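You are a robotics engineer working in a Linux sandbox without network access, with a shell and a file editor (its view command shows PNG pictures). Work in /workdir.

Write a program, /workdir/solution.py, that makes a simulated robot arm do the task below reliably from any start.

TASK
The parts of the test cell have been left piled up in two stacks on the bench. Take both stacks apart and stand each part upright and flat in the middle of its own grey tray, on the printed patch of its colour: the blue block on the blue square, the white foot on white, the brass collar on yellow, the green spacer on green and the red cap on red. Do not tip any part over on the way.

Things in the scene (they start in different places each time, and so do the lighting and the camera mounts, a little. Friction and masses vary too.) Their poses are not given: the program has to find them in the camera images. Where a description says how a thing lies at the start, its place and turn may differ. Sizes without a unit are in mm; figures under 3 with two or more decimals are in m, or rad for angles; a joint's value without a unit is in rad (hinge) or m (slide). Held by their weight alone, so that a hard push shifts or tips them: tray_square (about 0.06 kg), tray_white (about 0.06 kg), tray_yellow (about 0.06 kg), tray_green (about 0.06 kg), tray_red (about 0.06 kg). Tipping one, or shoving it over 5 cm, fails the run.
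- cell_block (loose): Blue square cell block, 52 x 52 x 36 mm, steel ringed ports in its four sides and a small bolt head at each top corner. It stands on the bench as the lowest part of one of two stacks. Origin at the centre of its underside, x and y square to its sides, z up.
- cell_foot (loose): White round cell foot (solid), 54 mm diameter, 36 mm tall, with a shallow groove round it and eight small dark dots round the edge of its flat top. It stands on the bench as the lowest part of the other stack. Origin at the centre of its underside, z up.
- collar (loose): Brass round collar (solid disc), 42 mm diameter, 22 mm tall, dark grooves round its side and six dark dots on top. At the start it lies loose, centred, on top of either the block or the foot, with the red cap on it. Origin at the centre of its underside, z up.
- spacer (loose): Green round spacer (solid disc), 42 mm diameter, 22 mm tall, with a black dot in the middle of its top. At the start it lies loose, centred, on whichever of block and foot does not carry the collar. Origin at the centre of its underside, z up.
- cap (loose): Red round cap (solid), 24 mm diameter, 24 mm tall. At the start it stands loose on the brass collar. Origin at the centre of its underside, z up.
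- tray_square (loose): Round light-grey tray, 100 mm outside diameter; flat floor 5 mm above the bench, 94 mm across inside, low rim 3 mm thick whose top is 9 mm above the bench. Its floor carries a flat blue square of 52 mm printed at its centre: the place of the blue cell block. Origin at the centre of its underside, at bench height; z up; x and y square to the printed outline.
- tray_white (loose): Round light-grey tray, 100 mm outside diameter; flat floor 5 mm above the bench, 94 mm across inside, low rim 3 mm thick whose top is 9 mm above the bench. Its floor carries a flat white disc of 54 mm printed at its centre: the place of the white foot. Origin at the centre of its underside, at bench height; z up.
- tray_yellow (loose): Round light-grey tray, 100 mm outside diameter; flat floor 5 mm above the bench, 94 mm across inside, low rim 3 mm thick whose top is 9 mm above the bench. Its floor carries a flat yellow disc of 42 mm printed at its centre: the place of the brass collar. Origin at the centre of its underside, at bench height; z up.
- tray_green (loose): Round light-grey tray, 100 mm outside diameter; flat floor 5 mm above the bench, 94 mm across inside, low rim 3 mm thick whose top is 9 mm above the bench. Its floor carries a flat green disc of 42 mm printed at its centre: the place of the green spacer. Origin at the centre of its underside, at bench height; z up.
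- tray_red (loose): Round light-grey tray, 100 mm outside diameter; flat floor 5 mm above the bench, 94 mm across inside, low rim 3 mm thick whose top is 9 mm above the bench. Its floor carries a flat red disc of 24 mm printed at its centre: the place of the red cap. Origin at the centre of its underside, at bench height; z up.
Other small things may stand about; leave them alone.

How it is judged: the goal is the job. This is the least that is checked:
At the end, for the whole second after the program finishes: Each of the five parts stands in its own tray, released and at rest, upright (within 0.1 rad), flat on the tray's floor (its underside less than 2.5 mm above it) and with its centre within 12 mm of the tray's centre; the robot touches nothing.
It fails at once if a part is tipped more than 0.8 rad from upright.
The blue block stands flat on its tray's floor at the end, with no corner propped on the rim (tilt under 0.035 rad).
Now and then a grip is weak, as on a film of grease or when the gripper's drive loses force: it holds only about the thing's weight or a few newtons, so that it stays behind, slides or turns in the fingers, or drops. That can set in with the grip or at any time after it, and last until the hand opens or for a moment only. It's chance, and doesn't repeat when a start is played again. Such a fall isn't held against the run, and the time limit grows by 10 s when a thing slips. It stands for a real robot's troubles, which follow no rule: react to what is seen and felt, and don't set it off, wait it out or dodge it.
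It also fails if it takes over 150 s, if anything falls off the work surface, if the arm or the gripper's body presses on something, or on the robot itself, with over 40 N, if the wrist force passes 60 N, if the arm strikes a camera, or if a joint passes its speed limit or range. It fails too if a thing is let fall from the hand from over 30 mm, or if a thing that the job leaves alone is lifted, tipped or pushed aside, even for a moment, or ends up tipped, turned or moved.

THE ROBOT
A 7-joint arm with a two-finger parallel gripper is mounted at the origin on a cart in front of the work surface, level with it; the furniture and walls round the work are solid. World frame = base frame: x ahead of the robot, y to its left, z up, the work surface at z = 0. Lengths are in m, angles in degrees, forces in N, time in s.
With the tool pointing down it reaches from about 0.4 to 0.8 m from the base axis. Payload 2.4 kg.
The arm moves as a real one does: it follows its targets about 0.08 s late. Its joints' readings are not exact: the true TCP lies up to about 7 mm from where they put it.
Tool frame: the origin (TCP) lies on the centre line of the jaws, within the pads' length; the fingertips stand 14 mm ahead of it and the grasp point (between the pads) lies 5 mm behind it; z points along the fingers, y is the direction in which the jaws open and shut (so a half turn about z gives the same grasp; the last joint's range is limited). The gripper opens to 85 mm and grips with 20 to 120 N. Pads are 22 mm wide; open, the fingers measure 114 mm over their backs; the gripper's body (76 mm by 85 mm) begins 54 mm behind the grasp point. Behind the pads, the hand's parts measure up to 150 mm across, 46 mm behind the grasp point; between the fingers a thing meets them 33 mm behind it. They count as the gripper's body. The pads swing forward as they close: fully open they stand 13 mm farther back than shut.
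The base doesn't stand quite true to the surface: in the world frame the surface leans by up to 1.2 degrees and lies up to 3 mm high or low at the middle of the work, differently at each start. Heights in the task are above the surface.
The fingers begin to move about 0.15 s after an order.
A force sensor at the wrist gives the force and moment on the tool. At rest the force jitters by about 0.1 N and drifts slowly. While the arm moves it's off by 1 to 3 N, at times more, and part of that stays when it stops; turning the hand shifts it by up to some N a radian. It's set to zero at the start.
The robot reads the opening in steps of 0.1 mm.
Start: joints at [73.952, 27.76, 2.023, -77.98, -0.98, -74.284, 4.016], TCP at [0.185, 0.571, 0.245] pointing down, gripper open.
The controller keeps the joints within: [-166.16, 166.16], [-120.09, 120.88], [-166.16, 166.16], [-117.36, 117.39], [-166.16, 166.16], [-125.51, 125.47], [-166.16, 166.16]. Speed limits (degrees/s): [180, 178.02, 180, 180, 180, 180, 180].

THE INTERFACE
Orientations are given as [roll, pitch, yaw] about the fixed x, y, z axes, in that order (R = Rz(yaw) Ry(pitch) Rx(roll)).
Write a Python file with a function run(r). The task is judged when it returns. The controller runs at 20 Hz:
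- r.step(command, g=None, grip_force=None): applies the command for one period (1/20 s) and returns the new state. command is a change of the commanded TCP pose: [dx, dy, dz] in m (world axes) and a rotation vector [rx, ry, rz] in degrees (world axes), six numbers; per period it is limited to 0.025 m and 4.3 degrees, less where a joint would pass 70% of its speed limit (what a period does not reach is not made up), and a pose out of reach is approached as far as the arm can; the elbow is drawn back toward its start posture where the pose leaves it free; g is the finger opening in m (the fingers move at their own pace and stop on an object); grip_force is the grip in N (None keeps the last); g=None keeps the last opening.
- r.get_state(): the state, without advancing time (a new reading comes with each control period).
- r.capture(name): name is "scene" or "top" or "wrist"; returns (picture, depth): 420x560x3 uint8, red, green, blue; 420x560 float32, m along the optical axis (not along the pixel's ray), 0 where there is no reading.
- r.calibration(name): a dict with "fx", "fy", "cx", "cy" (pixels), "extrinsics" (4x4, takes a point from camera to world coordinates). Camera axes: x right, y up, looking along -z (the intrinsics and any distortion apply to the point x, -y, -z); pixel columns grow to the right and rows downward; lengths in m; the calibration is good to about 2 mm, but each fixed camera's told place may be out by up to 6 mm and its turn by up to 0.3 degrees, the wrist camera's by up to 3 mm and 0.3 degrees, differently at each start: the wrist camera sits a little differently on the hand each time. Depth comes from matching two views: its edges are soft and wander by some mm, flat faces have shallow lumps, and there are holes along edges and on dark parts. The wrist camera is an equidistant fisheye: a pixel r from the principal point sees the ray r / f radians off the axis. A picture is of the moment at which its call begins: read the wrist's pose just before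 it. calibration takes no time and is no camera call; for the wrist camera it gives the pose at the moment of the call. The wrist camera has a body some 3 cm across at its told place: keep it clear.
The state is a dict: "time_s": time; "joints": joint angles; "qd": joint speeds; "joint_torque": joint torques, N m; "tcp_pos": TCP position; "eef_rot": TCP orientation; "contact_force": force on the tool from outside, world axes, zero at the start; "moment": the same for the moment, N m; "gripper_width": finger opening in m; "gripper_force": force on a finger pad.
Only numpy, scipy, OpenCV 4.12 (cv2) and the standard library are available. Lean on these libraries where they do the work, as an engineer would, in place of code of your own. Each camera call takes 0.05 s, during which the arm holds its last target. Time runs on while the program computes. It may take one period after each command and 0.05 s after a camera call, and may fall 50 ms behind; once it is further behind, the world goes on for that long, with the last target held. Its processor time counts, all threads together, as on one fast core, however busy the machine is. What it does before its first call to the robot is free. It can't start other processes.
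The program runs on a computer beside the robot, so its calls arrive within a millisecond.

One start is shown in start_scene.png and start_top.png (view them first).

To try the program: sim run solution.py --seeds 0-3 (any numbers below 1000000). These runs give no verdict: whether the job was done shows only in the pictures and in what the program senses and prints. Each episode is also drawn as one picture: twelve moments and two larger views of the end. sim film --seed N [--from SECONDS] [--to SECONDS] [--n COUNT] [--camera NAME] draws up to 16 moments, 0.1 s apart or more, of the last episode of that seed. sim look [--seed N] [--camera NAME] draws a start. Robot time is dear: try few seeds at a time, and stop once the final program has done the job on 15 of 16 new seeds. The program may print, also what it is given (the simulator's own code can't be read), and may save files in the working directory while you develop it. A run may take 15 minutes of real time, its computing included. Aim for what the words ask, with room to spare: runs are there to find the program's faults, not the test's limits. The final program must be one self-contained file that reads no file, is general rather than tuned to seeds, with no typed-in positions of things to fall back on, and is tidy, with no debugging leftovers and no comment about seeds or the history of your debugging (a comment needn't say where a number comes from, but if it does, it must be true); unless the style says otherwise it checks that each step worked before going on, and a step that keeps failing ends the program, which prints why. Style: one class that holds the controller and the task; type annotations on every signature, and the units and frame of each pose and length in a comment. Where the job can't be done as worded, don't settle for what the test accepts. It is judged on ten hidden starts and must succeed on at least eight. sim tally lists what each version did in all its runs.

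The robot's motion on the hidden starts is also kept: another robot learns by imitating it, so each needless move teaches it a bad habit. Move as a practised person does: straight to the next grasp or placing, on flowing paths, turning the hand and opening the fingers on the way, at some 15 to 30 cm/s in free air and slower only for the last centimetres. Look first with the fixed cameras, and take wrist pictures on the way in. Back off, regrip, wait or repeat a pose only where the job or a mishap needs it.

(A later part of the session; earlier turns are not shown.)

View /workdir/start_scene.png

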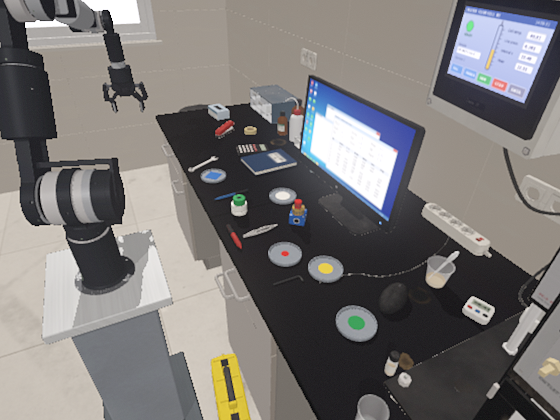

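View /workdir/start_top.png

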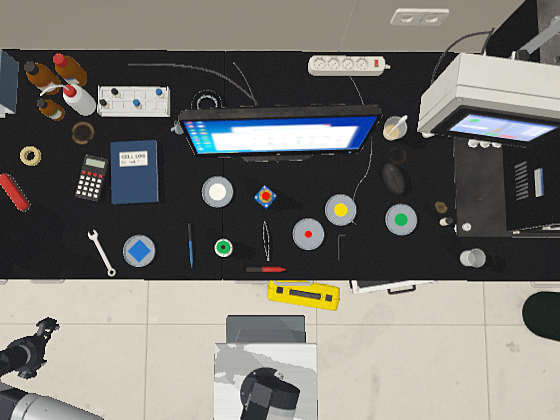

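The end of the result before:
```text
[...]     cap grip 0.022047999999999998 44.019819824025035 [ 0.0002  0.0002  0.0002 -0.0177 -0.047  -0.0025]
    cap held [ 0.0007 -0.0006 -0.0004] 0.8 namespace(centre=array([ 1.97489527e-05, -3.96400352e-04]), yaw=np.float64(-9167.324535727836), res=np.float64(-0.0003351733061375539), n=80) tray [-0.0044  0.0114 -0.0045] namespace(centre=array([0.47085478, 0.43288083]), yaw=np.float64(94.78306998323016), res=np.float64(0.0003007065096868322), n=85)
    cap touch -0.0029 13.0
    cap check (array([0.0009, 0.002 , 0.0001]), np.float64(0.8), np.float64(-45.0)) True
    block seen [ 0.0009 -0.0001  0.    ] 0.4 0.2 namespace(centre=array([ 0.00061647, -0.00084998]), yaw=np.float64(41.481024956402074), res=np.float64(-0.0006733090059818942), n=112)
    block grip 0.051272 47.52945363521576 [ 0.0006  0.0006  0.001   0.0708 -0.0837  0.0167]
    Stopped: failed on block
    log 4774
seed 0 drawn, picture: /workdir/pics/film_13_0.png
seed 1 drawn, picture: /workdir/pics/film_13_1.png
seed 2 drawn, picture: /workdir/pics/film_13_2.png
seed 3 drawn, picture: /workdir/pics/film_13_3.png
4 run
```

```bash
cd /workdir; cat > dev/l.py <<'E'
import pickle,sys,numpy as np
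log,shots,end=pickle.load(open(f'dev/log_{sys.argv[1]}.pkl','rb'))
a,b=float(sys.argv[2]),float(sys.argv[3])
np.set_printoptions(suppress=True,linewidth=200)
for c,g,s in log:
    if a<=s['time_s']<=b: print('%.2f'%s['time_s'],(c[:3]*1000).round(1),'%.1f'%c[5],(s['tcp_pos']*1000).round(1),'g',g,'w %.1f f %.1f'%(s['gripper_width']*1000,s['gripper_force']),s['contact_force'].round(1),s['moment'].round(2))
E
python3 dev/l.py 0935 6.0 8.3; echo; python3 dev/l.py 4774 14 16; echo;  python3 dev/l.py 5655 2.3 7; cat > dev/s.py <<'E'
import pickle,sys,numpy as np,cv2
ims=[]
for t in sys.argv[1:]:
    t,_,sl=t.partition(':')
    log,shots,end=pickle.load(open(f'dev/log_{t}.pkl','rb'))
    al=shots+end
    for i in eval(sl or 'range(len(al))'):
        im=al[i][3][0][...,::-1].copy();cv2.putText(im,'%s %d t=%.2f'%(t,i,al[i][1]['time_s']),(5,20),0,.6,(0,255,255),2);ims.append(im)
while len(ims)%3: ims.append(ims[0]*0)
cv2.imwrite('dev/a.png',np.vstack([np.hstack(ims[i:i+3]) for i in range(0,len(ims),3)]))
E
python3 dev/s.py 0935:-3,-2,-1 4774:-3,-2,-1 5655:3,4,-4,-3,-2,-1
```

View /workdir/dev/a.png

```text
6.00 [ 7.6 -9.5 -0.7] 0.6 [578.2   5.6 134. ] g 0.05 w 50.0 f 0.0 [-0.2 -0.4  0.9] [-0.03 -0.03 -0.01]
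6.05 [ 6.2 -7.8 -2.3] 0.4 [586.5  -4.4 134. ] g 0.05 w 50.0 f 0.0 [ 1.2 -0.5  1.4] [-0.03 -0.05 -0.  ]
6.10 [ 6.2 -7.8 -6.6] 0.1 [593.7 -13.4 132.3] g 0.05 w 50.0 f 0.0 [0.5 0.7 1.4] [-0.02 -0.03  0.  ]
6.20 [ 3.3 -4.3 -9.8] 0.0 [601.8 -25.5 123.7] g 0.05 w 50.0 f 0.0 [0.3 0.6 1.2] [-0.03 -0.02  0.02]
6.25 [ 1.  -1.5 -8.2] 0.0 [603.8 -27.8 117.6] g 0.05 w 50.0 f 0.0 [0.6 1.  1.4] [-0.03 -0.02 -0.01]
6.30 [ 0.7 -1.1 -7.5] 0.0 [605.9 -29.4 109.8] g 0.05 w 50.0 f 0.0 [1.1 0.3 0. ] [-0.02 -0.03 -0.  ]
6.35 [ 0.6 -1.  -5.9] 0.0 [606.9 -30.2 101.5] g 0.05 w 50.0 f 0.0 [ 0.4  0.6 -0.6] [ 0.01 -0.06 -0.01]
6.40 [ 0.4 -0.8 -4.4] 0.0 [606.8 -30.8  94. ] g 0.05 w 50.0 f 0.0 [ 0.6  1.4 -0.3] [ 0.01 -0.02 -0.  ]
6.45 [ 0.2 -0.3 -3.7] 0.0 [606.7 -31.4  88.2] g 0.05 w 50.0 f 0.0 [ 0.7  0.6 -1. ] [ 0.   -0.01 -0.01]
6.50 [-0.   0.  -3.2] 0.0 [607.  -31.9  84. ] g 0.05 w 50.0 f 0.0 [ 0.6  0.3 -0.6] [ 0.01 -0.02 -0.02]
6.55 [-0.   0.  -2.3] 0.0 [607.4 -32.1  81. ] g 0.05 w 50.0 f 0.0 [0.5 1.1 0. ] [-0.   -0.01 -0.01]
6.60 [-0.   0.  -1.1] 0.0 [607.5 -32.2  78.7] g 0.0 w 50.0 f 0.0 [ 0.5  0.8 -0.5] [ 0.02 -0.03 -0.  ]
6.65 [-0.   0.  -0.3] -0.0 [607.4 -32.3  77.2] g 0.0 w 50.0 f 0.0 [ 0.4  0.6 -0.3] [ 0.01 -0.02 -0.  ]
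6.70 [0. 0. 0.] 0.0 [607.5 -32.3  76.7] g 0.0 w 50.0 f 0.0 [ 0.2  0.6 -0.1] [-0.01 -0.03 -0.01]
6.75 [0. 0. 0.] 0.0 [607.6 -32.4  76.7] g 0.0 w 44.1 f 0.0 [0.6 0.8 0.1] [ 0.01 -0.01  0.01]
6.80 [0. 0. 0.] 0.0 [607.6 -32.5  76.7] g 0.0 w 36.7 f 0.0 [ 0.4  0.8 -0.1] [ 0.   -0.02 -0.01]
6.85 [0. 0. 0.] 0.0 [607.6 -32.6  76.7] g 0.0 w 29.2 f 0.0 [0.5 0.8 0. ] [ 0.01  0.01 -0.01]
6.90 [0. 0. 0.] 0.0 [607.7 -32.8  76.9] g 0.0 w 22.2 f 45.0 [-2.1  1.4 11.3] [ 0.12  0.5  -0.02]
6.95 [0. 0. 0.] 0.0 [607.8 -32.8  76.9] g 0.0 w 22.2 f 44.2 [0.6 1.9 7. ] [ 0.2  -0.04 -0.02]
7.00 [ 0.  -0.   0.3] 0.0 [607.9 -32.8  76.9] g 0.0 w 22.2 f 44.3 [0.7 1.8 7.9] [ 0.21 -0.   -0.01]
7.05 [ 0.  -0.   1.3] 0.0 [607.8 -32.8  76.9] g 0.0 w 22.2 f 44.1 [1.  1.7 5.4] [ 0.19 -0.06 -0.  ]
7.10 [ 0.  -0.1  3. ] 0.0 [607.6 -32.8  77.1] g 0.0 w 22.2 f 44.0 [ 0.6  0.9 -0.7] [ 0.02 -0.03 -0.  ]
7.15 [ 0.  -0.7  4.8] 0.2 [606.5 -32.9  78.4] g 0.0 w 22.4 f 36.8 [ 0.2  1.5 -1.3] [ 0.03 -0.01 -0.02]
7.20 [-0.1 -2.3  5.9] 0.3 [605.8 -33.3  81.8] g 0.0 w 23.6 f 4.9 [-0.2  1.4 -1.6] [0.03 0.01 0.01]
7.25 [-0.3 -4.6  5.7] 0.4 [606.  -34.7  87.4] g 0.0 w 23.7 f 1.2 [ 0.3  1.4 -0.9] [ 0.07 -0.02 -0.01]
7.30 [-0.5 -7.2  4.5] 0.5 [606.7 -38.   94.1] g 0.0 w 23.6 f 0.0 [ 0.4  1.  -0.3] [ 0.08 -0.02 -0.01]
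7.35 [-0.7 -9.8  3.1] 0.7 [607.3 -43.9 100.3] g 0.0 w 19.3 f 0.0 [-0.3  1.5  0.9] [ 0.06 -0.04 -0.01]
7.40 [0. 0. 0.] 0.0 [607.4 -52.2 104.9] g 0.0 w 11.2 f 0.0 [ 0.3 -0.9  1.1] [-0.07 -0.01 -0.02]
7.45 [0. 0. 0.] 0.0 [607.2 -58.  107. ] g 0.0 w 3.2 f 0.0 [ 0.7 -0.8  1.4] [-0.11 -0.01 -0.01]
7.50 [0. 0. 0.] 0.0 [606.9 -59.5 107. ] g 0.0 w 0.1 f 0.0 [ 0.2  0.2 -0.2] [-0.05  0.01 -0.03]
7.55 [0. 0. 0.] 0.0 [606.8 -59.4 107. ] g 0.0 w 0.0 f 0.0 [ 0.3  1.2 -0.1] [ 0.04 -0.01 -0.01]
7.60 [0. 0. 0.] 0.0 [606.8 -59.4 106.8] g 0.0 w 0.0 f 0.0 [0.4 0.8 0. ] [-0.   -0.02 -0.02]
7.65 [0. 0. 0.] 0.0 [606.7 -59.2 106.5] g 0.0 w 0.0 f 0.0 [0.5 0.6 0.1] [-0.   -0.02 -0.  ]
7.70 [0. 0. 0.] 0.0 [606.6 -58.9 106.3] g 0.0 w 0.0 f 0.0 [0.5 0.7 0.1] [ 0.   -0.03  0.  ]
7.75 [0. 0. 0.] 0.0 [606.6 -58.6 106. ] g 0.0 w 0.0 f 0.0 [0.5 0.5 0.3] [ 0.02 -0.03 -0.01]
7.80 [0. 0. 0.] 0.0 [606.6 -58.4 105.8] g 0.0 w 0.0 f 0.0 [0.4 0.7 0.4] [ 0.02 -0.    0.01]
7.85 [0. 0. 0.] 0.0 [606.5 -58.2 105.7] g 0.0 w 0.0 f 0.0 [0.4 0.9 0. ] [-0.01 -0.03 -0.03]
7.90 [0. 0. 0.] 0.0 [606.5 -58.  105.6] g 0.0 w 0.0 f 0.0 [0.5 0.7 0. ] [-0.01 -0.01 -0.03]
7.95 [0. 0. 0.] 0.0 [606.5 -57.8 105.6] g 0.0 w 0.0 f 0.0 [0.6 0.7 0.1] [ 0.02  0.   -0.01]
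8.00 [0. 0. 0.] 0.0 [606.5 -57.7 105.5] g 0.0 w 0.0 f 0.0 [0.5 0.8 0.2] [ 0.   -0.02 -0.01]
8.05 [0. 0. 0.] 0.0 [606.5 -57.6 105.5] g 0.0 w 0.0 f 0.0 [0.5 0.8 0.1] [ 0.03 -0.01 -0.  ]
8.10 [0. 0. 0.] 0.0 [606.5 -57.5 105.5] g 0.0 w 0.0 f 0.0 [0.5 0.7 0.2] [-0.   -0.01 -0.  ]
8.15 [0. 0. 0.] 0.0 [606.5 -57.5 105.5] g 0.0 w 0.0 f 0.0 [0.6 0.7 0.2] [ 0.01  0.   -0.01]
8.20 [0. 0. 0.] 0.0 [606.5 -57.4 105.4] g 0.0 w 0.0 f 0.0 [0.6 0.8 0.1] [-0.01 -0.01 -0.01]
8.25 [0. 0. 0.] 0.0 [606.5 -57.4 105.4] g 0.0 w 0.0 f 0.0 [0.5 0.7 0.1] [ 0.    0.   -0.02]
8.30 [0. 0. 0.] 0.0 [606.5 -57.3 105.4] g 0.0 w 0.0 f 0.0 [0.5 0.7 0.2] [ 0.02 -0.01 -0.01]

14.00 [ 0.1  0.  -3.5] 0.0 [449.6 156.   28.9] g 0.078 w 78.0 f 0.0 [-0.6 -0.3 -0.4] [-0.01  0.04 -0.02]
14.05 [ 0.1  0.  -3.1] 0.0 [449.8 156.3  25.1] g 0.078 w 78.0 f 0.0 [-1.  -0.2  0. ] [-0.01  0.02 -0.  ]
14.10 [ 0.  0. -2.] 0.0 [450.  156.4  22. ] g 0.078 w 78.0 f 0.0 [-0.6 -0.4 -0.4] [-0.01  0.02  0.01]
14.15 [ 0.   0.  -0.8] 0.0 [450.  156.5  19.7] g 0.0 w 78.0 f 0.0 [-0.6 -0.6 -0.3] [-0.01  0.01 -0.02]
14.20 [ 0.   0.  -0.2] 0.0 [449.8 156.5  18.2] g 0.0 w 78.0 f 0.0 [-0.3 -0.5 -0.7] [ 0.    0.01 -0.  ]
14.25 [0. 0. 0.] 0.0 [449.7 156.5  17.6] g 0.0 w 78.0 f 0.0 [-0.2 -0.5 -0.5] [-0.01  0.03 -0.  ]
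14.30 [0. 0. 0.] 0.0 [449.8 156.5  17.6] g 0.0 w 72.3 f 0.0 [ 0.  -0.6 -0.1] [ 0. -0. -0.]
14.35 [0. 0. 0.] 0.0 [449.9 156.6  17.6] g 0.0 w 65.3 f 0.0 [-0.  -0.7 -0.2] [-0.    0.01  0.  ]
14.40 [0. 0. 0.] 0.0 [449.9 156.6  17.6] g 0.0 w 58.0 f 0.0 [-0.1 -0.7 -0.2] [-0.01  0.03 -0.01]
14.45 [0. 0. 0.] 0.0 [449.9 156.6  17.8] g 0.0 w 51.4 f 42.6 [-9.5 -1.7 22.1] [-0.4   1.64 -0.09]
14.50 [0. 0. 0.] 0.0 [450.1 156.6  17.9] g 0.0 w 51.3 f 47.5 [-0.4 -0.6 14. ] [-0.26  0.23 -0.01]
14.55 [-0.  -0.   0.3] -0.0 [450.1 156.6  17.9] g 0.0 w 51.3 f 47.5 [-0.4 -0.3 12.3] [-0.15  0.19  0.01]
14.60 [-0.  -0.   1.3] -0.0 [450.1 156.6  17.9] g 0.0 w 51.3 f 46.8 [ 0.1 -0.7  7.4] [-0.2   0.06  0.02]
14.65 [-0.1 -0.   3. ] -0.0 [449.8 156.6  18.2] g 0.0 w 51.3 f 47.7 [-0.1 -0.5 -3.2] [ 0.03  0.02 -0.01]
14.70 [-0.1 -0.1  5. ] -0.0 [448.8 156.4  19.6] g 0.0 w 51.5 f 37.1 [-0.3 -0.5 -3.7] [0.01 0.02 0.  ]
14.75 [-0.  -0.6  6.7] -0.0 [447.5 156.3  22.9] g 0.0 w 51.8 f 9.0 [-0.5  0.2 -2.1] [ 0.01  0.05 -0.02]
14.80 [ 0.2 -2.1  7.5] -0.1 [447.  155.9  28.7] g 0.0 w 51.9 f 6.4 [-0.3 -0.2 -1.6] [ 0.1  -0.05  0.02]
14.85 [ 0.5 -4.5  7. ] -0.1 [447.6 154.7  36.4] g 0.0 w 51.9 f 4.4 [-0.6 -0.4 -0.4] [ 0.1  -0.05 -0.02]
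14.90 [ 1.  -7.2  6.1] -0.1 [448.8 152.1  44.5] g 0.0 w 50.4 f 0.0 [-0.5  0.3 -0.1] [0.08 0.   0.  ]
14.95 [  1.4 -10.    5.1] -0.2 [450.1 146.6  51.9] g 0.0 w 42.7 f 0.0 [-0.5  1.1  0.3] [0.09 0.02 0.01]
15.00 [0. 0. 0.] 0.0 [451.9 138.4  57.9] g 0.0 w 34.9 f 0.0 [-0.  -1.8  0.7] [-0.1  0.  -0. ]
15.05 [0. 0. 0.] 0.0 [453.6 132.6  61.2] g 0.0 w 26.9 f 0.0 [-0.2 -2.7  0.9] [-0.14 -0.02  0.  ]
15.10 [0. 0. 0.] 0.0 [453.9 130.7  61.5] g 0.0 w 18.9 f 0.0 [-0.  -1.3  0. ] [-0.07 -0.01  0.01]
15.15 [0. 0. 0.] 0.0 [453.7 130.6  61.1] g 0.0 w 10.9 f 0.0 [-0.1 -0.3  0. ] [-0.01  0.03 -0.01]
15.20 [0. 0. 0.] 0.0 [453.4 130.4  60.5] g 0.0 w 2.8 f 0.0 [-0.1 -0.6 -0.1] [-0.02  0.03  0.01]
15.25 [0. 0. 0.] 0.0 [453.2 130.3  60. ] g 0.0 w 0.1 f 0.0 [-0.3 -0.5 -0.1] [-0.    0.01  0.  ]
15.30 [0. 0. 0.] 0.0 [453.1 130.3  59.7] g 0.0 w 0.0 f 0.0 [-0.2 -0.8 -0.2] [-0.02  0.01 -0.01]
15.35 [0. 0. 0.] 0.0 [453.  130.5  59.5] g 0.0 w 0.0 f 0.0 [-0.1 -0.5 -0.3] [-0.02  0.02 -0.01]
15.40 [0. 0. 0.] 0.0 [452.9 130.8  59.4] g 0.0 w 0.0 f 0.0 [-0.1 -0.4 -0.3] [-0.    0.03  0.01]
15.45 [0. 0. 0.] 0.0 [452.8 131.1  59.3] g 0.0 w 0.0 f 0.0 [-0.3 -0.6 -0.1] [ 0.    0.01 -0.01]
15.50 [0. 0. 0.] 0.0 [452.7 131.3  59.3] g 0.0 w 0.0 f 0.0 [ 0.  -0.5 -0.2] [-0.01  0.02  0.  ]
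15.55 [0. 0. 0.] 0.0 [452.7 131.5  59.3] g 0.0 w 0.0 f 0.0 [ 0.  -0.6 -0.4] [0.   0.03 0.  ]
15.60 [0. 0. 0.] 0.0 [452.7 131.6  59.3] g 0.0 w 0.0 f 0.0 [-0.1 -0.4 -0.4] [-0.02  0.02  0.02]
15.65 [0. 0. 0.] 0.0 [452.6 131.7  59.3] g 0.0 w 0.0 f 0.0 [ 0.1 -0.5 -0.2] [0.01 0.   0.  ]
15.70 [0. 0. 0.] 0.0 [452.6 131.8  59.3] g 0.0 w 0.0 f 0.0 [ 0.1 -0.6 -0.2] [0.01 0.01 0.01]
15.75 [0. 0. 0.] 0.0 [452.6 131.8  59.3] g 0.0 w 0.0 f 0.0 [ 0.  -0.6 -0.2] [-0.01  0.03 -0.01]
15.80 [0. 0. 0.] 0.0 [452.6 131.8  59.3] g 0.0 w 0.0 f 0.0 [ 0.  -0.6 -0.2] [-0.01  0.02 -0.01]
15.85 [0. 0. 0.] 0.0 [452.6 131.9  59.3] g 0.0 w 0.0 f 0.0 [-0.  -0.5 -0.2] [-0.01  0.01 -0.01]
15.90 [0. 0. 0.] 0.0 [452.6 131.9  59.3] g 0.0 w 0.0 f 0.0 [-0.2 -0.6 -0.2] [0.   0.01 0.01]
15.95 [0. 0. 0.] 0.0 [452.6 131.9  59.3] g 0.0 w 0.0 f 0.0 [-0.  -0.6 -0.2] [ 0.01  0.03 -0.01]

2.31 [  8.5 -11.   -1.8] 1.3 [500.1 161.2 180.4] g 0.05 w 85.0 f 0.0 [-1.5  0.6  0.9] [-0.    0.05  0.01]
2.36 [  8.5 -11.   -1.8] 1.2 [508.8 150.4 178.7] g 0.05 w 85.0 f 0.0 [-1.8  0.1 -0.3] [-0.    0.05  0.  ]
2.41 [  8.5 -11.   -1.8] 1.2 [517.4 139.6 176.9] g 0.05 w 85.0 f 0.0 [-0.7 -0.2 -0.2] [-0.01  0.05  0.  ]
2.46 [  8.5 -11.   -1.8] 1.1 [525.8 128.7 175.1] g 0.05 w 79.5 f 0.0 [-1.6 -0.1 -0.5] [-0.01  0.05 -0.  ]
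2.51 [  8.5 -11.   -1.8] 1.1 [534.2 117.9 173.3] g 0.05 w 72.8 f 0.0 [-2.1 -0.8 -0.7] [-0.01  0.04 -0.01]
2.56 [  8.5 -11.   -1.8] 1.1 [542.6 107.2 171.5] g 0.05 w 65.8 f 0.0 [-1.6 -0.2  0.3] [-0.01  0.05  0.  ]
2.61 [  8.5 -11.   -1.8] 1.0 [551.1  96.2 169.8] g 0.05 w 58.6 f 0.0 [-1.6 -0.5 -0.4] [-0.01  0.05 -0.01]
2.66 [  8.5 -11.   -1.8] 1.0 [559.6  85.2 168. ] g 0.05 w 51.4 f 0.0 [-1.3 -0.2 -0.2] [-0.01  0.06  0.02]
2.71 [  8.5 -11.   -2. ] 0.9 [568.1  74.2 166.2] g 0.05 w 50.0 f 0.0 [-1.7  0.3 -0.7] [-0.01  0.07  0.  ]
2.76 [  8.4 -10.9  -2.4] 0.8 [576.6  63.2 164.4] g 0.05 w 50.0 f 0.0 [-0.7  0.7 -0.8] [-0.03  0.05  0.  ]
2.81 [  8.3 -10.7  -3.2] 0.8 [585.1  52.3 162.2] g 0.05 w 50.0 f 0.0 [-1.3 -0.4 -0.1] [-0.04  0.05 -0.  ]
2.86 [  8.  -10.3  -4.3] 0.7 [593.6  41.5 159.4] g 0.05 w 50.0 f 0.0 [-1.4 -0.9  0.6] [-0.03  0.05 -0.03]
2.91 [ 7.2 -9.2 -5.5] 0.6 [601.9  31.  155.7] g 0.05 w 50.0 f 0.0 [-1.  -1.1  0.2] [-0.03  0.04  0.01]
2.96 [  7.6  -9.7 -10.1] 0.4 [609.5  21.1 150.7] g 0.05 w 50.0 f 0.0 [-1.9 -0.4  1.5] [-0.04  0.07 -0.  ]
3.06 [  3.9  -4.7 -12. ] 0.1 [619.7   6.3 137.1] g 0.05 w 50.0 f 0.0 [-1.2 -1.2  1.1] [-0.06  0.03 -0.01]
3.11 [ 0.4  0.3 -9.5] 0.0 [622.3   3.6 129.8] g 0.05 w 50.0 f 0.0 [-1.1 -0.7  0.4] [-0.08  0.06 -0.  ]
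3.16 [-0.4  1.6 -9.1] 0.0 [624.8   2.8 121. ] g 0.05 w 50.0 f 0.0 [-0.9 -1.3 -0.1] [-0.08 -0.01 -0.01]
3.21 [-0.6  1.7 -7.4] 0.0 [625.    3.8 111.5] g 0.05 w 50.0 f 0.0 [-1.3 -1.1 -0.3] [-0.04  0.04  0.01]
3.26 [-0.5  1.4 -5.5] 0.0 [623.8   5.5 102.8] g 0.05 w 50.0 f 0.0 [-1.1 -0.3 -0.6] [-0.01  0.05 -0.  ]
3.31 [-0.2  0.6 -4.1] 0.0 [622.5   7.3  95.9] g 0.05 w 50.0 f 0.0 [-1.3 -0.8 -1. ] [-0.02  0.08  0.  ]
3.36 [ 0.   0.  -3.4] 0.0 [621.9   8.8  91. ] g 0.05 w 50.0 f 0.0 [-1.9 -0.7 -0.8] [-0.    0.09 -0.  ]
3.41 [ 0.   0.  -2.6] 0.0 [622.1   9.6  87.7] g 0.05 w 50.0 f 0.0 [-2.  -0.4 -0.2] [ 0.01  0.05 -0.01]
3.46 [ 0.   0.  -1.4] 0.0 [622.5  10.   85.2] g 0.05 w 50.0 f 0.0 [-1.5 -0.4 -0.1] [-0.04  0.04 -0.01]
3.51 [ 0.   0.  -0.4] 0.0 [622.7  10.3  83.4] g 0.0 w 50.0 f 0.0 [-1.4 -0.2 -0.6] [-0.02  0.04 -0.  ]
3.56 [ 0.  0. -0.] -0.0 [622.7  10.6  82.6] g 0.0 w 50.0 f 0.0 [-1.5 -0.6 -0.3] [-0.01  0.05  0.  ]
3.61 [0. 0. 0.] 0.0 [622.8  10.9  82.4] g 0.0 w 50.0 f 0.0 [-1.7 -0.4 -0.3] [-0.    0.05 -0.01]
3.66 [0. 0. 0.] 0.0 [622.9  11.2  82.3] g 0.0 w 44.1 f 0.0 [-1.6 -0.5 -0.3] [-0.03  0.05  0.  ]
3.71 [0. 0. 0.] 0.0 [622.9  11.2  82.2] g 0.0 w 36.7 f 0.0 [-1.6 -0.5 -0.3] [-0.01  0.04  0.  ]
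3.76 [0. 0. 0.] 0.0 [622.8  11.1  82.1] g 0.0 w 29.2 f 0.0 [-1.5 -0.4 -0.2] [-0.01  0.05  0.02]
3.81 [0. 0. 0.] 0.0 [622.9  10.9  82.2] g 0.0 w 22.2 f 42.4 [-2.9  0.4 11.6] [0.18 0.35 0.01]
3.86 [0. 0. 0.] 0.0 [623.   10.9  82.2] g 0.0 w 21.9 f 43.9 [-2.2  0.5  6.8] [0.16 0.14 0.  ]
3.91 [-0.  -0.   0.3] 0.0 [623.   10.9  82.2] g 0.0 w 21.9 f 44.0 [-2.9  0.6  7.7] [0.16 0.35 0.  ]
3.96 [-0.  -0.   1.3] 0.0 [623.1  10.9  82.3] g 0.0 w 21.9 f 43.8 [-2.2  0.   3.5] [ 0.08  0.2  -0.  ]
4.01 [0.  0.1 3. ] 0.0 [623.   10.8  82.5] g 0.0 w 21.9 f 44.0 [-1.2 -0.2 -1. ] [-0.01  0.02  0.  ]
4.06 [0.1 0.7 4.8] 0.2 [621.9  10.6  83.8] g 0.0 w 21.9 f 44.0 [-1.3 -0.6 -0.9] [-0.01  0.04  0.01]
4.11 [0.2 2.2 6. ] 0.3 [620.7  10.7  86.9] g 0.0 w 21.9 f 44.0 [-1.6 -1.  -1.5] [-0.06  0.07 -0.  ]
4.16 [0.4 4.5 5.8] 0.4 [620.7  11.6  92.4] g 0.0 w 21.9 f 44.0 [-1.8 -2.4 -1.5] [-0.09  0.07 -0.01]
4.21 [0.6 7.1 4.7] 0.6 [621.7  14.1  99.2] g 0.0 w 21.9 f 44.0 [-1.2 -1.9 -0.2] [-0.11  0.06 -0.01]
4.26 [0.9 9.8 3.4] 0.8 [623.3  19.4 105.8] g 0.0 w 21.9 f 44.0 [-1.4 -2.5  0.6] [-0.12  0.05  0.01]
4.31 [ 1.  12.1  1.9] 1.0 [624.9  28.1 110.9] g 0.0 w 21.9 f 44.0 [-1.5 -1.7  0. ] [-0.12  0.05  0.  ]
4.36 [ 1.2 13.4  0.5] 1.2 [626.3  39.7 113.9] g 0.0 w 21.9 f 44.0 [-1.7 -1.6 -0.2] [-0.09  0.06 -0.  ]
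4.41 [ 1.2 13.9 -0.6] 1.3 [627.5  53.5 115.4] g 0.0 w 21.9 f 44.0 [-2.3 -0.1  0.5] [-0.06  0.07 -0.01]
4.46 [ 1.2 13.9 -1.3] 1.4 [628.6  68.3 115.7] g 0.0 w 21.9 f 44.0 [-0.9 -0.  -0.7] [-0.03  0.06  0.01]
4.51 [ 1.2 13.8 -1.7] 1.4 [629.7  83.1 114.8] g 0.0 w 21.9 f 44.0 [-1.2 -0.4 -0.7] [-0.01  0.07 -0.01]
4.56 [ 1.2 13.8 -1.8] 1.4 [630.7  97.5 113.1] g 0.0 w 21.9 f 44.0 [-1.1  0.4 -1.1] [-0.02  0.05  0.  ]
4.61 [ 1.2 13.8 -1.8] 1.4 [631.7 111.6 111.2] g 0.0 w 21.9 f 44.0 [-1.3 -0.4 -0.4] [-0.04  0.07 -0.01]
4.66 [ 1.2 13.8 -1.8] 1.3 [632.7 125.6 109.2] g 0.0 w 21.9 f 44.0 [-1.3 -1.4 -0.8] [-0.04  0.06  0.01]
4.71 [ 1.2 13.8 -2. ] 1.3 [633.8 139.4 107.3] g 0.0 w 21.9 f 44.0 [-2.1 -1.5 -0.2] [-0.01  0.06 -0.  ]
4.76 [ 1.2 13.7 -2.5] 1.2 [635.  153.3 105.3] g 0.0 w 21.9 f 44.0 [-2.1 -1.4 -0.1] [-0.03  0.07  0.  ]
4.81 [ 1.2 13.5 -3.4] 1.1 [636.2 167.1 103.1] g 0.0 w 21.9 f 44.0 [-1.9 -1.6 -0.5] [-0.02  0.07 -0.01]
4.86 [ 1.1 12.9 -4.5] 0.9 [637.5 180.8 100.3] g 0.0 w 21.9 f 44.0 [-1.3 -1.4 -0.2] [-0.03  0.06 -0.01]
4.91 [ 1.  11.5 -5.6] 0.6 [638.8 194.1  96.4] g 0.0 w 21.9 f 44.0 [-0.8 -0.7  0.3] [-0.01  0.05  0.  ]
4.96 [  1.   12.  -10.3] 0.3 [639.6 206.3  91.1] g 0.0 w 21.9 f 44.0 [-1.9 -0.8  1.1] [-0.02  0.09  0.01]
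5.06 [  0.1   6.8 -11.5] 0.0 [639.9 224.5  76.7] g 0.0 w 21.9 f 44.0 [-2.2 -0.2 -0.6] [0.05 0.09 0.  ]
5.11 [-1.   2.3 -7.7] 0.0 [640.2 228.3  69.5] g 0.0 w 21.9 f 44.1 [-2.5 -1.  -0.8] [-0.04  0.06 -0.01]
5.16 [-1.5  1.7 -6.3] 0.0 [640.4 231.7  61.5] g 0.0 w 21.9 f 44.1 [-2.  -0.7 -1.6] [ 0.01  0.02 -0.01]
5.21 [-1.5  1.4 -4.8] 0.0 [639.2 233.3  53.8] g 0.0 w 21.9 f 44.1 [-1.3 -1.  -1.4] [ 0.    0.03 -0.01]
5.26 [-1.2  1.1 -4. ] 0.0 [637.3 233.6  47.6] g 0.0 w 21.9 f 44.1 [-1.7 -1.2 -0.9] [-0.03  0.07 -0.02]
5.31 [-0.5  0.5 -3.4] 0.0 [635.8 233.6  43. ] g 0.0 w 21.9 f 44.1 [-1.8 -1.3 -1.5] [-0.03  0.06 -0.  ]
5.36 [ 0.   0.  -2.4] 0.0 [635.1 233.7  39.7] g 0.0 w 21.9 f 44.1 [-2.1 -0.7 -0.6] [-0.03  0.08  0.  ]
5.41 [ 0.   0.  -0.7] 0.0 [635.2 233.7  37.4] g 0.0 w 21.9 f 44.1 [-2.1 -0.5 -1.2] [-0.04  0.06  0.  ]
5.46 [ 0.   0.  -0.7] 0.0 [635.5 233.7  36. ] g 0.0 w 21.9 f 44.1 [-1.9 -1.  -0.6] [-0.03  0.06  0.  ]
5.51 [ 0.   0.  -0.7] 0.0 [635.6 233.6  35.3] g 0.0 w 21.9 f 44.1 [-1.8 -1.  -0.5] [-0.03  0.06  0.  ]
5.56 [ 0.   0.  -0.7] 0.0 [635.8 233.6  34.8] g 0.0 w 21.9 f 44.1 [-1.7 -0.9 -0.3] [-0.03  0.07 -0.  ]
5.61 [ 0.   0.  -0.7] 0.0 [635.8 233.7  34.2] g 0.0 w 21.9 f 44.1 [-1.7 -0.7 -0.3] [-0.04  0.04 -0.01]
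5.66 [ 0.   0.  -0.7] 0.0 [635.9 233.8  33.5] g 0.0 w 21.9 f 44.1 [-1.6 -0.8 -0.4] [-0.04  0.05 -0.01]
5.71 [ 0.   0.  -0.7] 0.0 [635.8 234.   32.7] g 0.0 w 21.9 f 44.1 [-1.6 -1.2 -0.3] [-0.04  0.07 -0.01]
5.76 [ 0.   0.  -0.7] 0.0 [635.8 234.1  31.9] g 0.0 w 21.9 f 44.1 [-1.7 -1.  -0.4] [-0.03  0.06 -0.  ]
5.81 [ 0.   0.  -0.7] 0.0 [635.8 234.1  31.5] g 0.0 w 21.9 f 45.6 [-3.7 -0.5 15.5] [ 0.01  0.45 -0.01]
5.86 [0. 0. 0.] 0.0 [635.8 234.1  31.5] g 0.044 w 21.9 f 45.6 [-4.3 -0.9 14.5] [-0.06  0.54 -0.01]
5.91 [0. 0. 0.] 0.0 [635.8 234.1  31.6] g 0.044 w 21.9 f 45.5 [-4.2 -1.  13.8] [-0.08  0.5  -0.01]
5.96 [0. 0. 0.] 0.0 [635.8 234.1  31.6] g 0.044 w 21.9 f 45.5 [-4.1 -1.  13.2] [-0.06  0.48 -0.01]
6.01 [0. 0. 0.] 0.0 [635.9 234.3  31. ] g 0.044 w 27.9 f 0.0 [-1.7 -0.5  0.2] [-0.02  0.06 -0.03]
6.06 [0. 0. 0.] 0.0 [635.7 234.4  30.3] g 0.044 w 35.3 f 0.0 [-1.8 -0.8 -0.1] [-0.04  0.07 -0.01]
6.11 [-0.  -0.   0.3] 0.0 [635.4 234.3  29.8] g 0.044 w 42.5 f 0.0 [-1.9 -0.8 -0. ] [-0.03  0.06 -0.01]
6.16 [-0.  -0.   1.3] 0.0 [635.3 234.3  29.6] g 0.044 w 44.0 f 0.0 [-1.9 -0.8 -0.2] [-0.03  0.07 -0.01]
6.21 [-0. -0.  3.] 0.0 [635.1 234.3  29.6] g 0.044 w 44.0 f 0.0 [-1.7 -0.9 -0.4] [-0.02  0.04 -0.01]
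6.26 [-0.  -0.1  5. ] 0.0 [634.1 233.9  30.7] g 0.044 w 44.0 f 0.0 [-2.2 -1.1 -0.9] [-0.03  0.05 -0.01]
6.31 [-0.  -0.1  7. ] 0.0 [633.4 233.6  34.1] g 0.044 w 44.0 f 0.0 [-2.5 -1.3 -1.3] [-0.03  0.07 -0.  ]
6.36 [-0.  -0.5  8.5] 0.0 [633.4 233.5  40.2] g 0.044 w 44.0 f 0.0 [-2.  -1.1 -1.1] [-0.06  0.09 -0.01]
6.41 [-0.1 -1.8  8.8] 0.0 [633.7 233.6  48.8] g 0.044 w 44.0 f 0.0 [-1.9 -0.8 -0.7] [-0.03  0.05 -0.01]
6.46 [-0.4 -7.5 11.8] 0.0 [634.1 233.3  58.8] g 0.044 w 44.0 f 0.0 [-1.7  0.3 -1. ] [0.08 0.06 0.  ]
6.56 [ -0.8 -13.2  10.3] 0.0 [635.9 226.5  77.9] g 0.044 w 44.0 f 0.0 [-2.3 -0.3  0.2] [ 0.08  0.03 -0.01]
6.61 [ -0.7 -12.    5.6] 0.0 [635.6 219.5  84.4] g 0.044 w 44.0 f 0.0 [-1.9  0.8 -0.1] [ 0.09  0.04 -0.01]
6.66 [ -0.7 -13.1   4.4] 0.0 [634.5 207.8  90.5] g 0.068 w 44.0 f 0.0 [-0.7 -0.   0.2] [ 0.03  0.08 -0.01]
6.71 [ -0.8 -13.5   3.4] 0.0 [633.8 194.1  95.8] g 0.068 w 44.0 f 0.0 [-0.8 -0.6  1.2] [-0.01  0.06 -0.01]
6.76 [ -0.8 -13.7   2.7] 0.0 [633.2 179.7 100. ] g 0.068 w 44.0 f 0.0 [-1.8 -1.1  0.7] [-0.04  0.05 -0.  ]
6.81 [ -0.8 -13.8   2.3] 0.0 [632.3 165.2 103.1] g 0.068 w 49.9 f 0.0 [-1.4 -1.6  0.3] [-0.02  0.06 -0.01]
6.86 [ -0.8 -13.8   2.1] -0.0 [631.2 150.9 105.5] g 0.068 w 57.2 f 0.0 [-1.4 -1.2  1.1] [-0.04  0.07 -0.01]
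6.91 [ -0.8 -13.8   2.1] 0.0 [630.3 136.9 107.5] g 0.068 w 64.4 f 0.0 [-2.4 -0.4  0.6] [-0.02  0.05 -0.02]
6.96 [ -0.8 -13.8   2.1] 0.0 [629.4 123.  109.4] g 0.068 w 67.9 f 0.0 [-2.2 -1.   0.4] [-0.02  0.07 -0.02]
```

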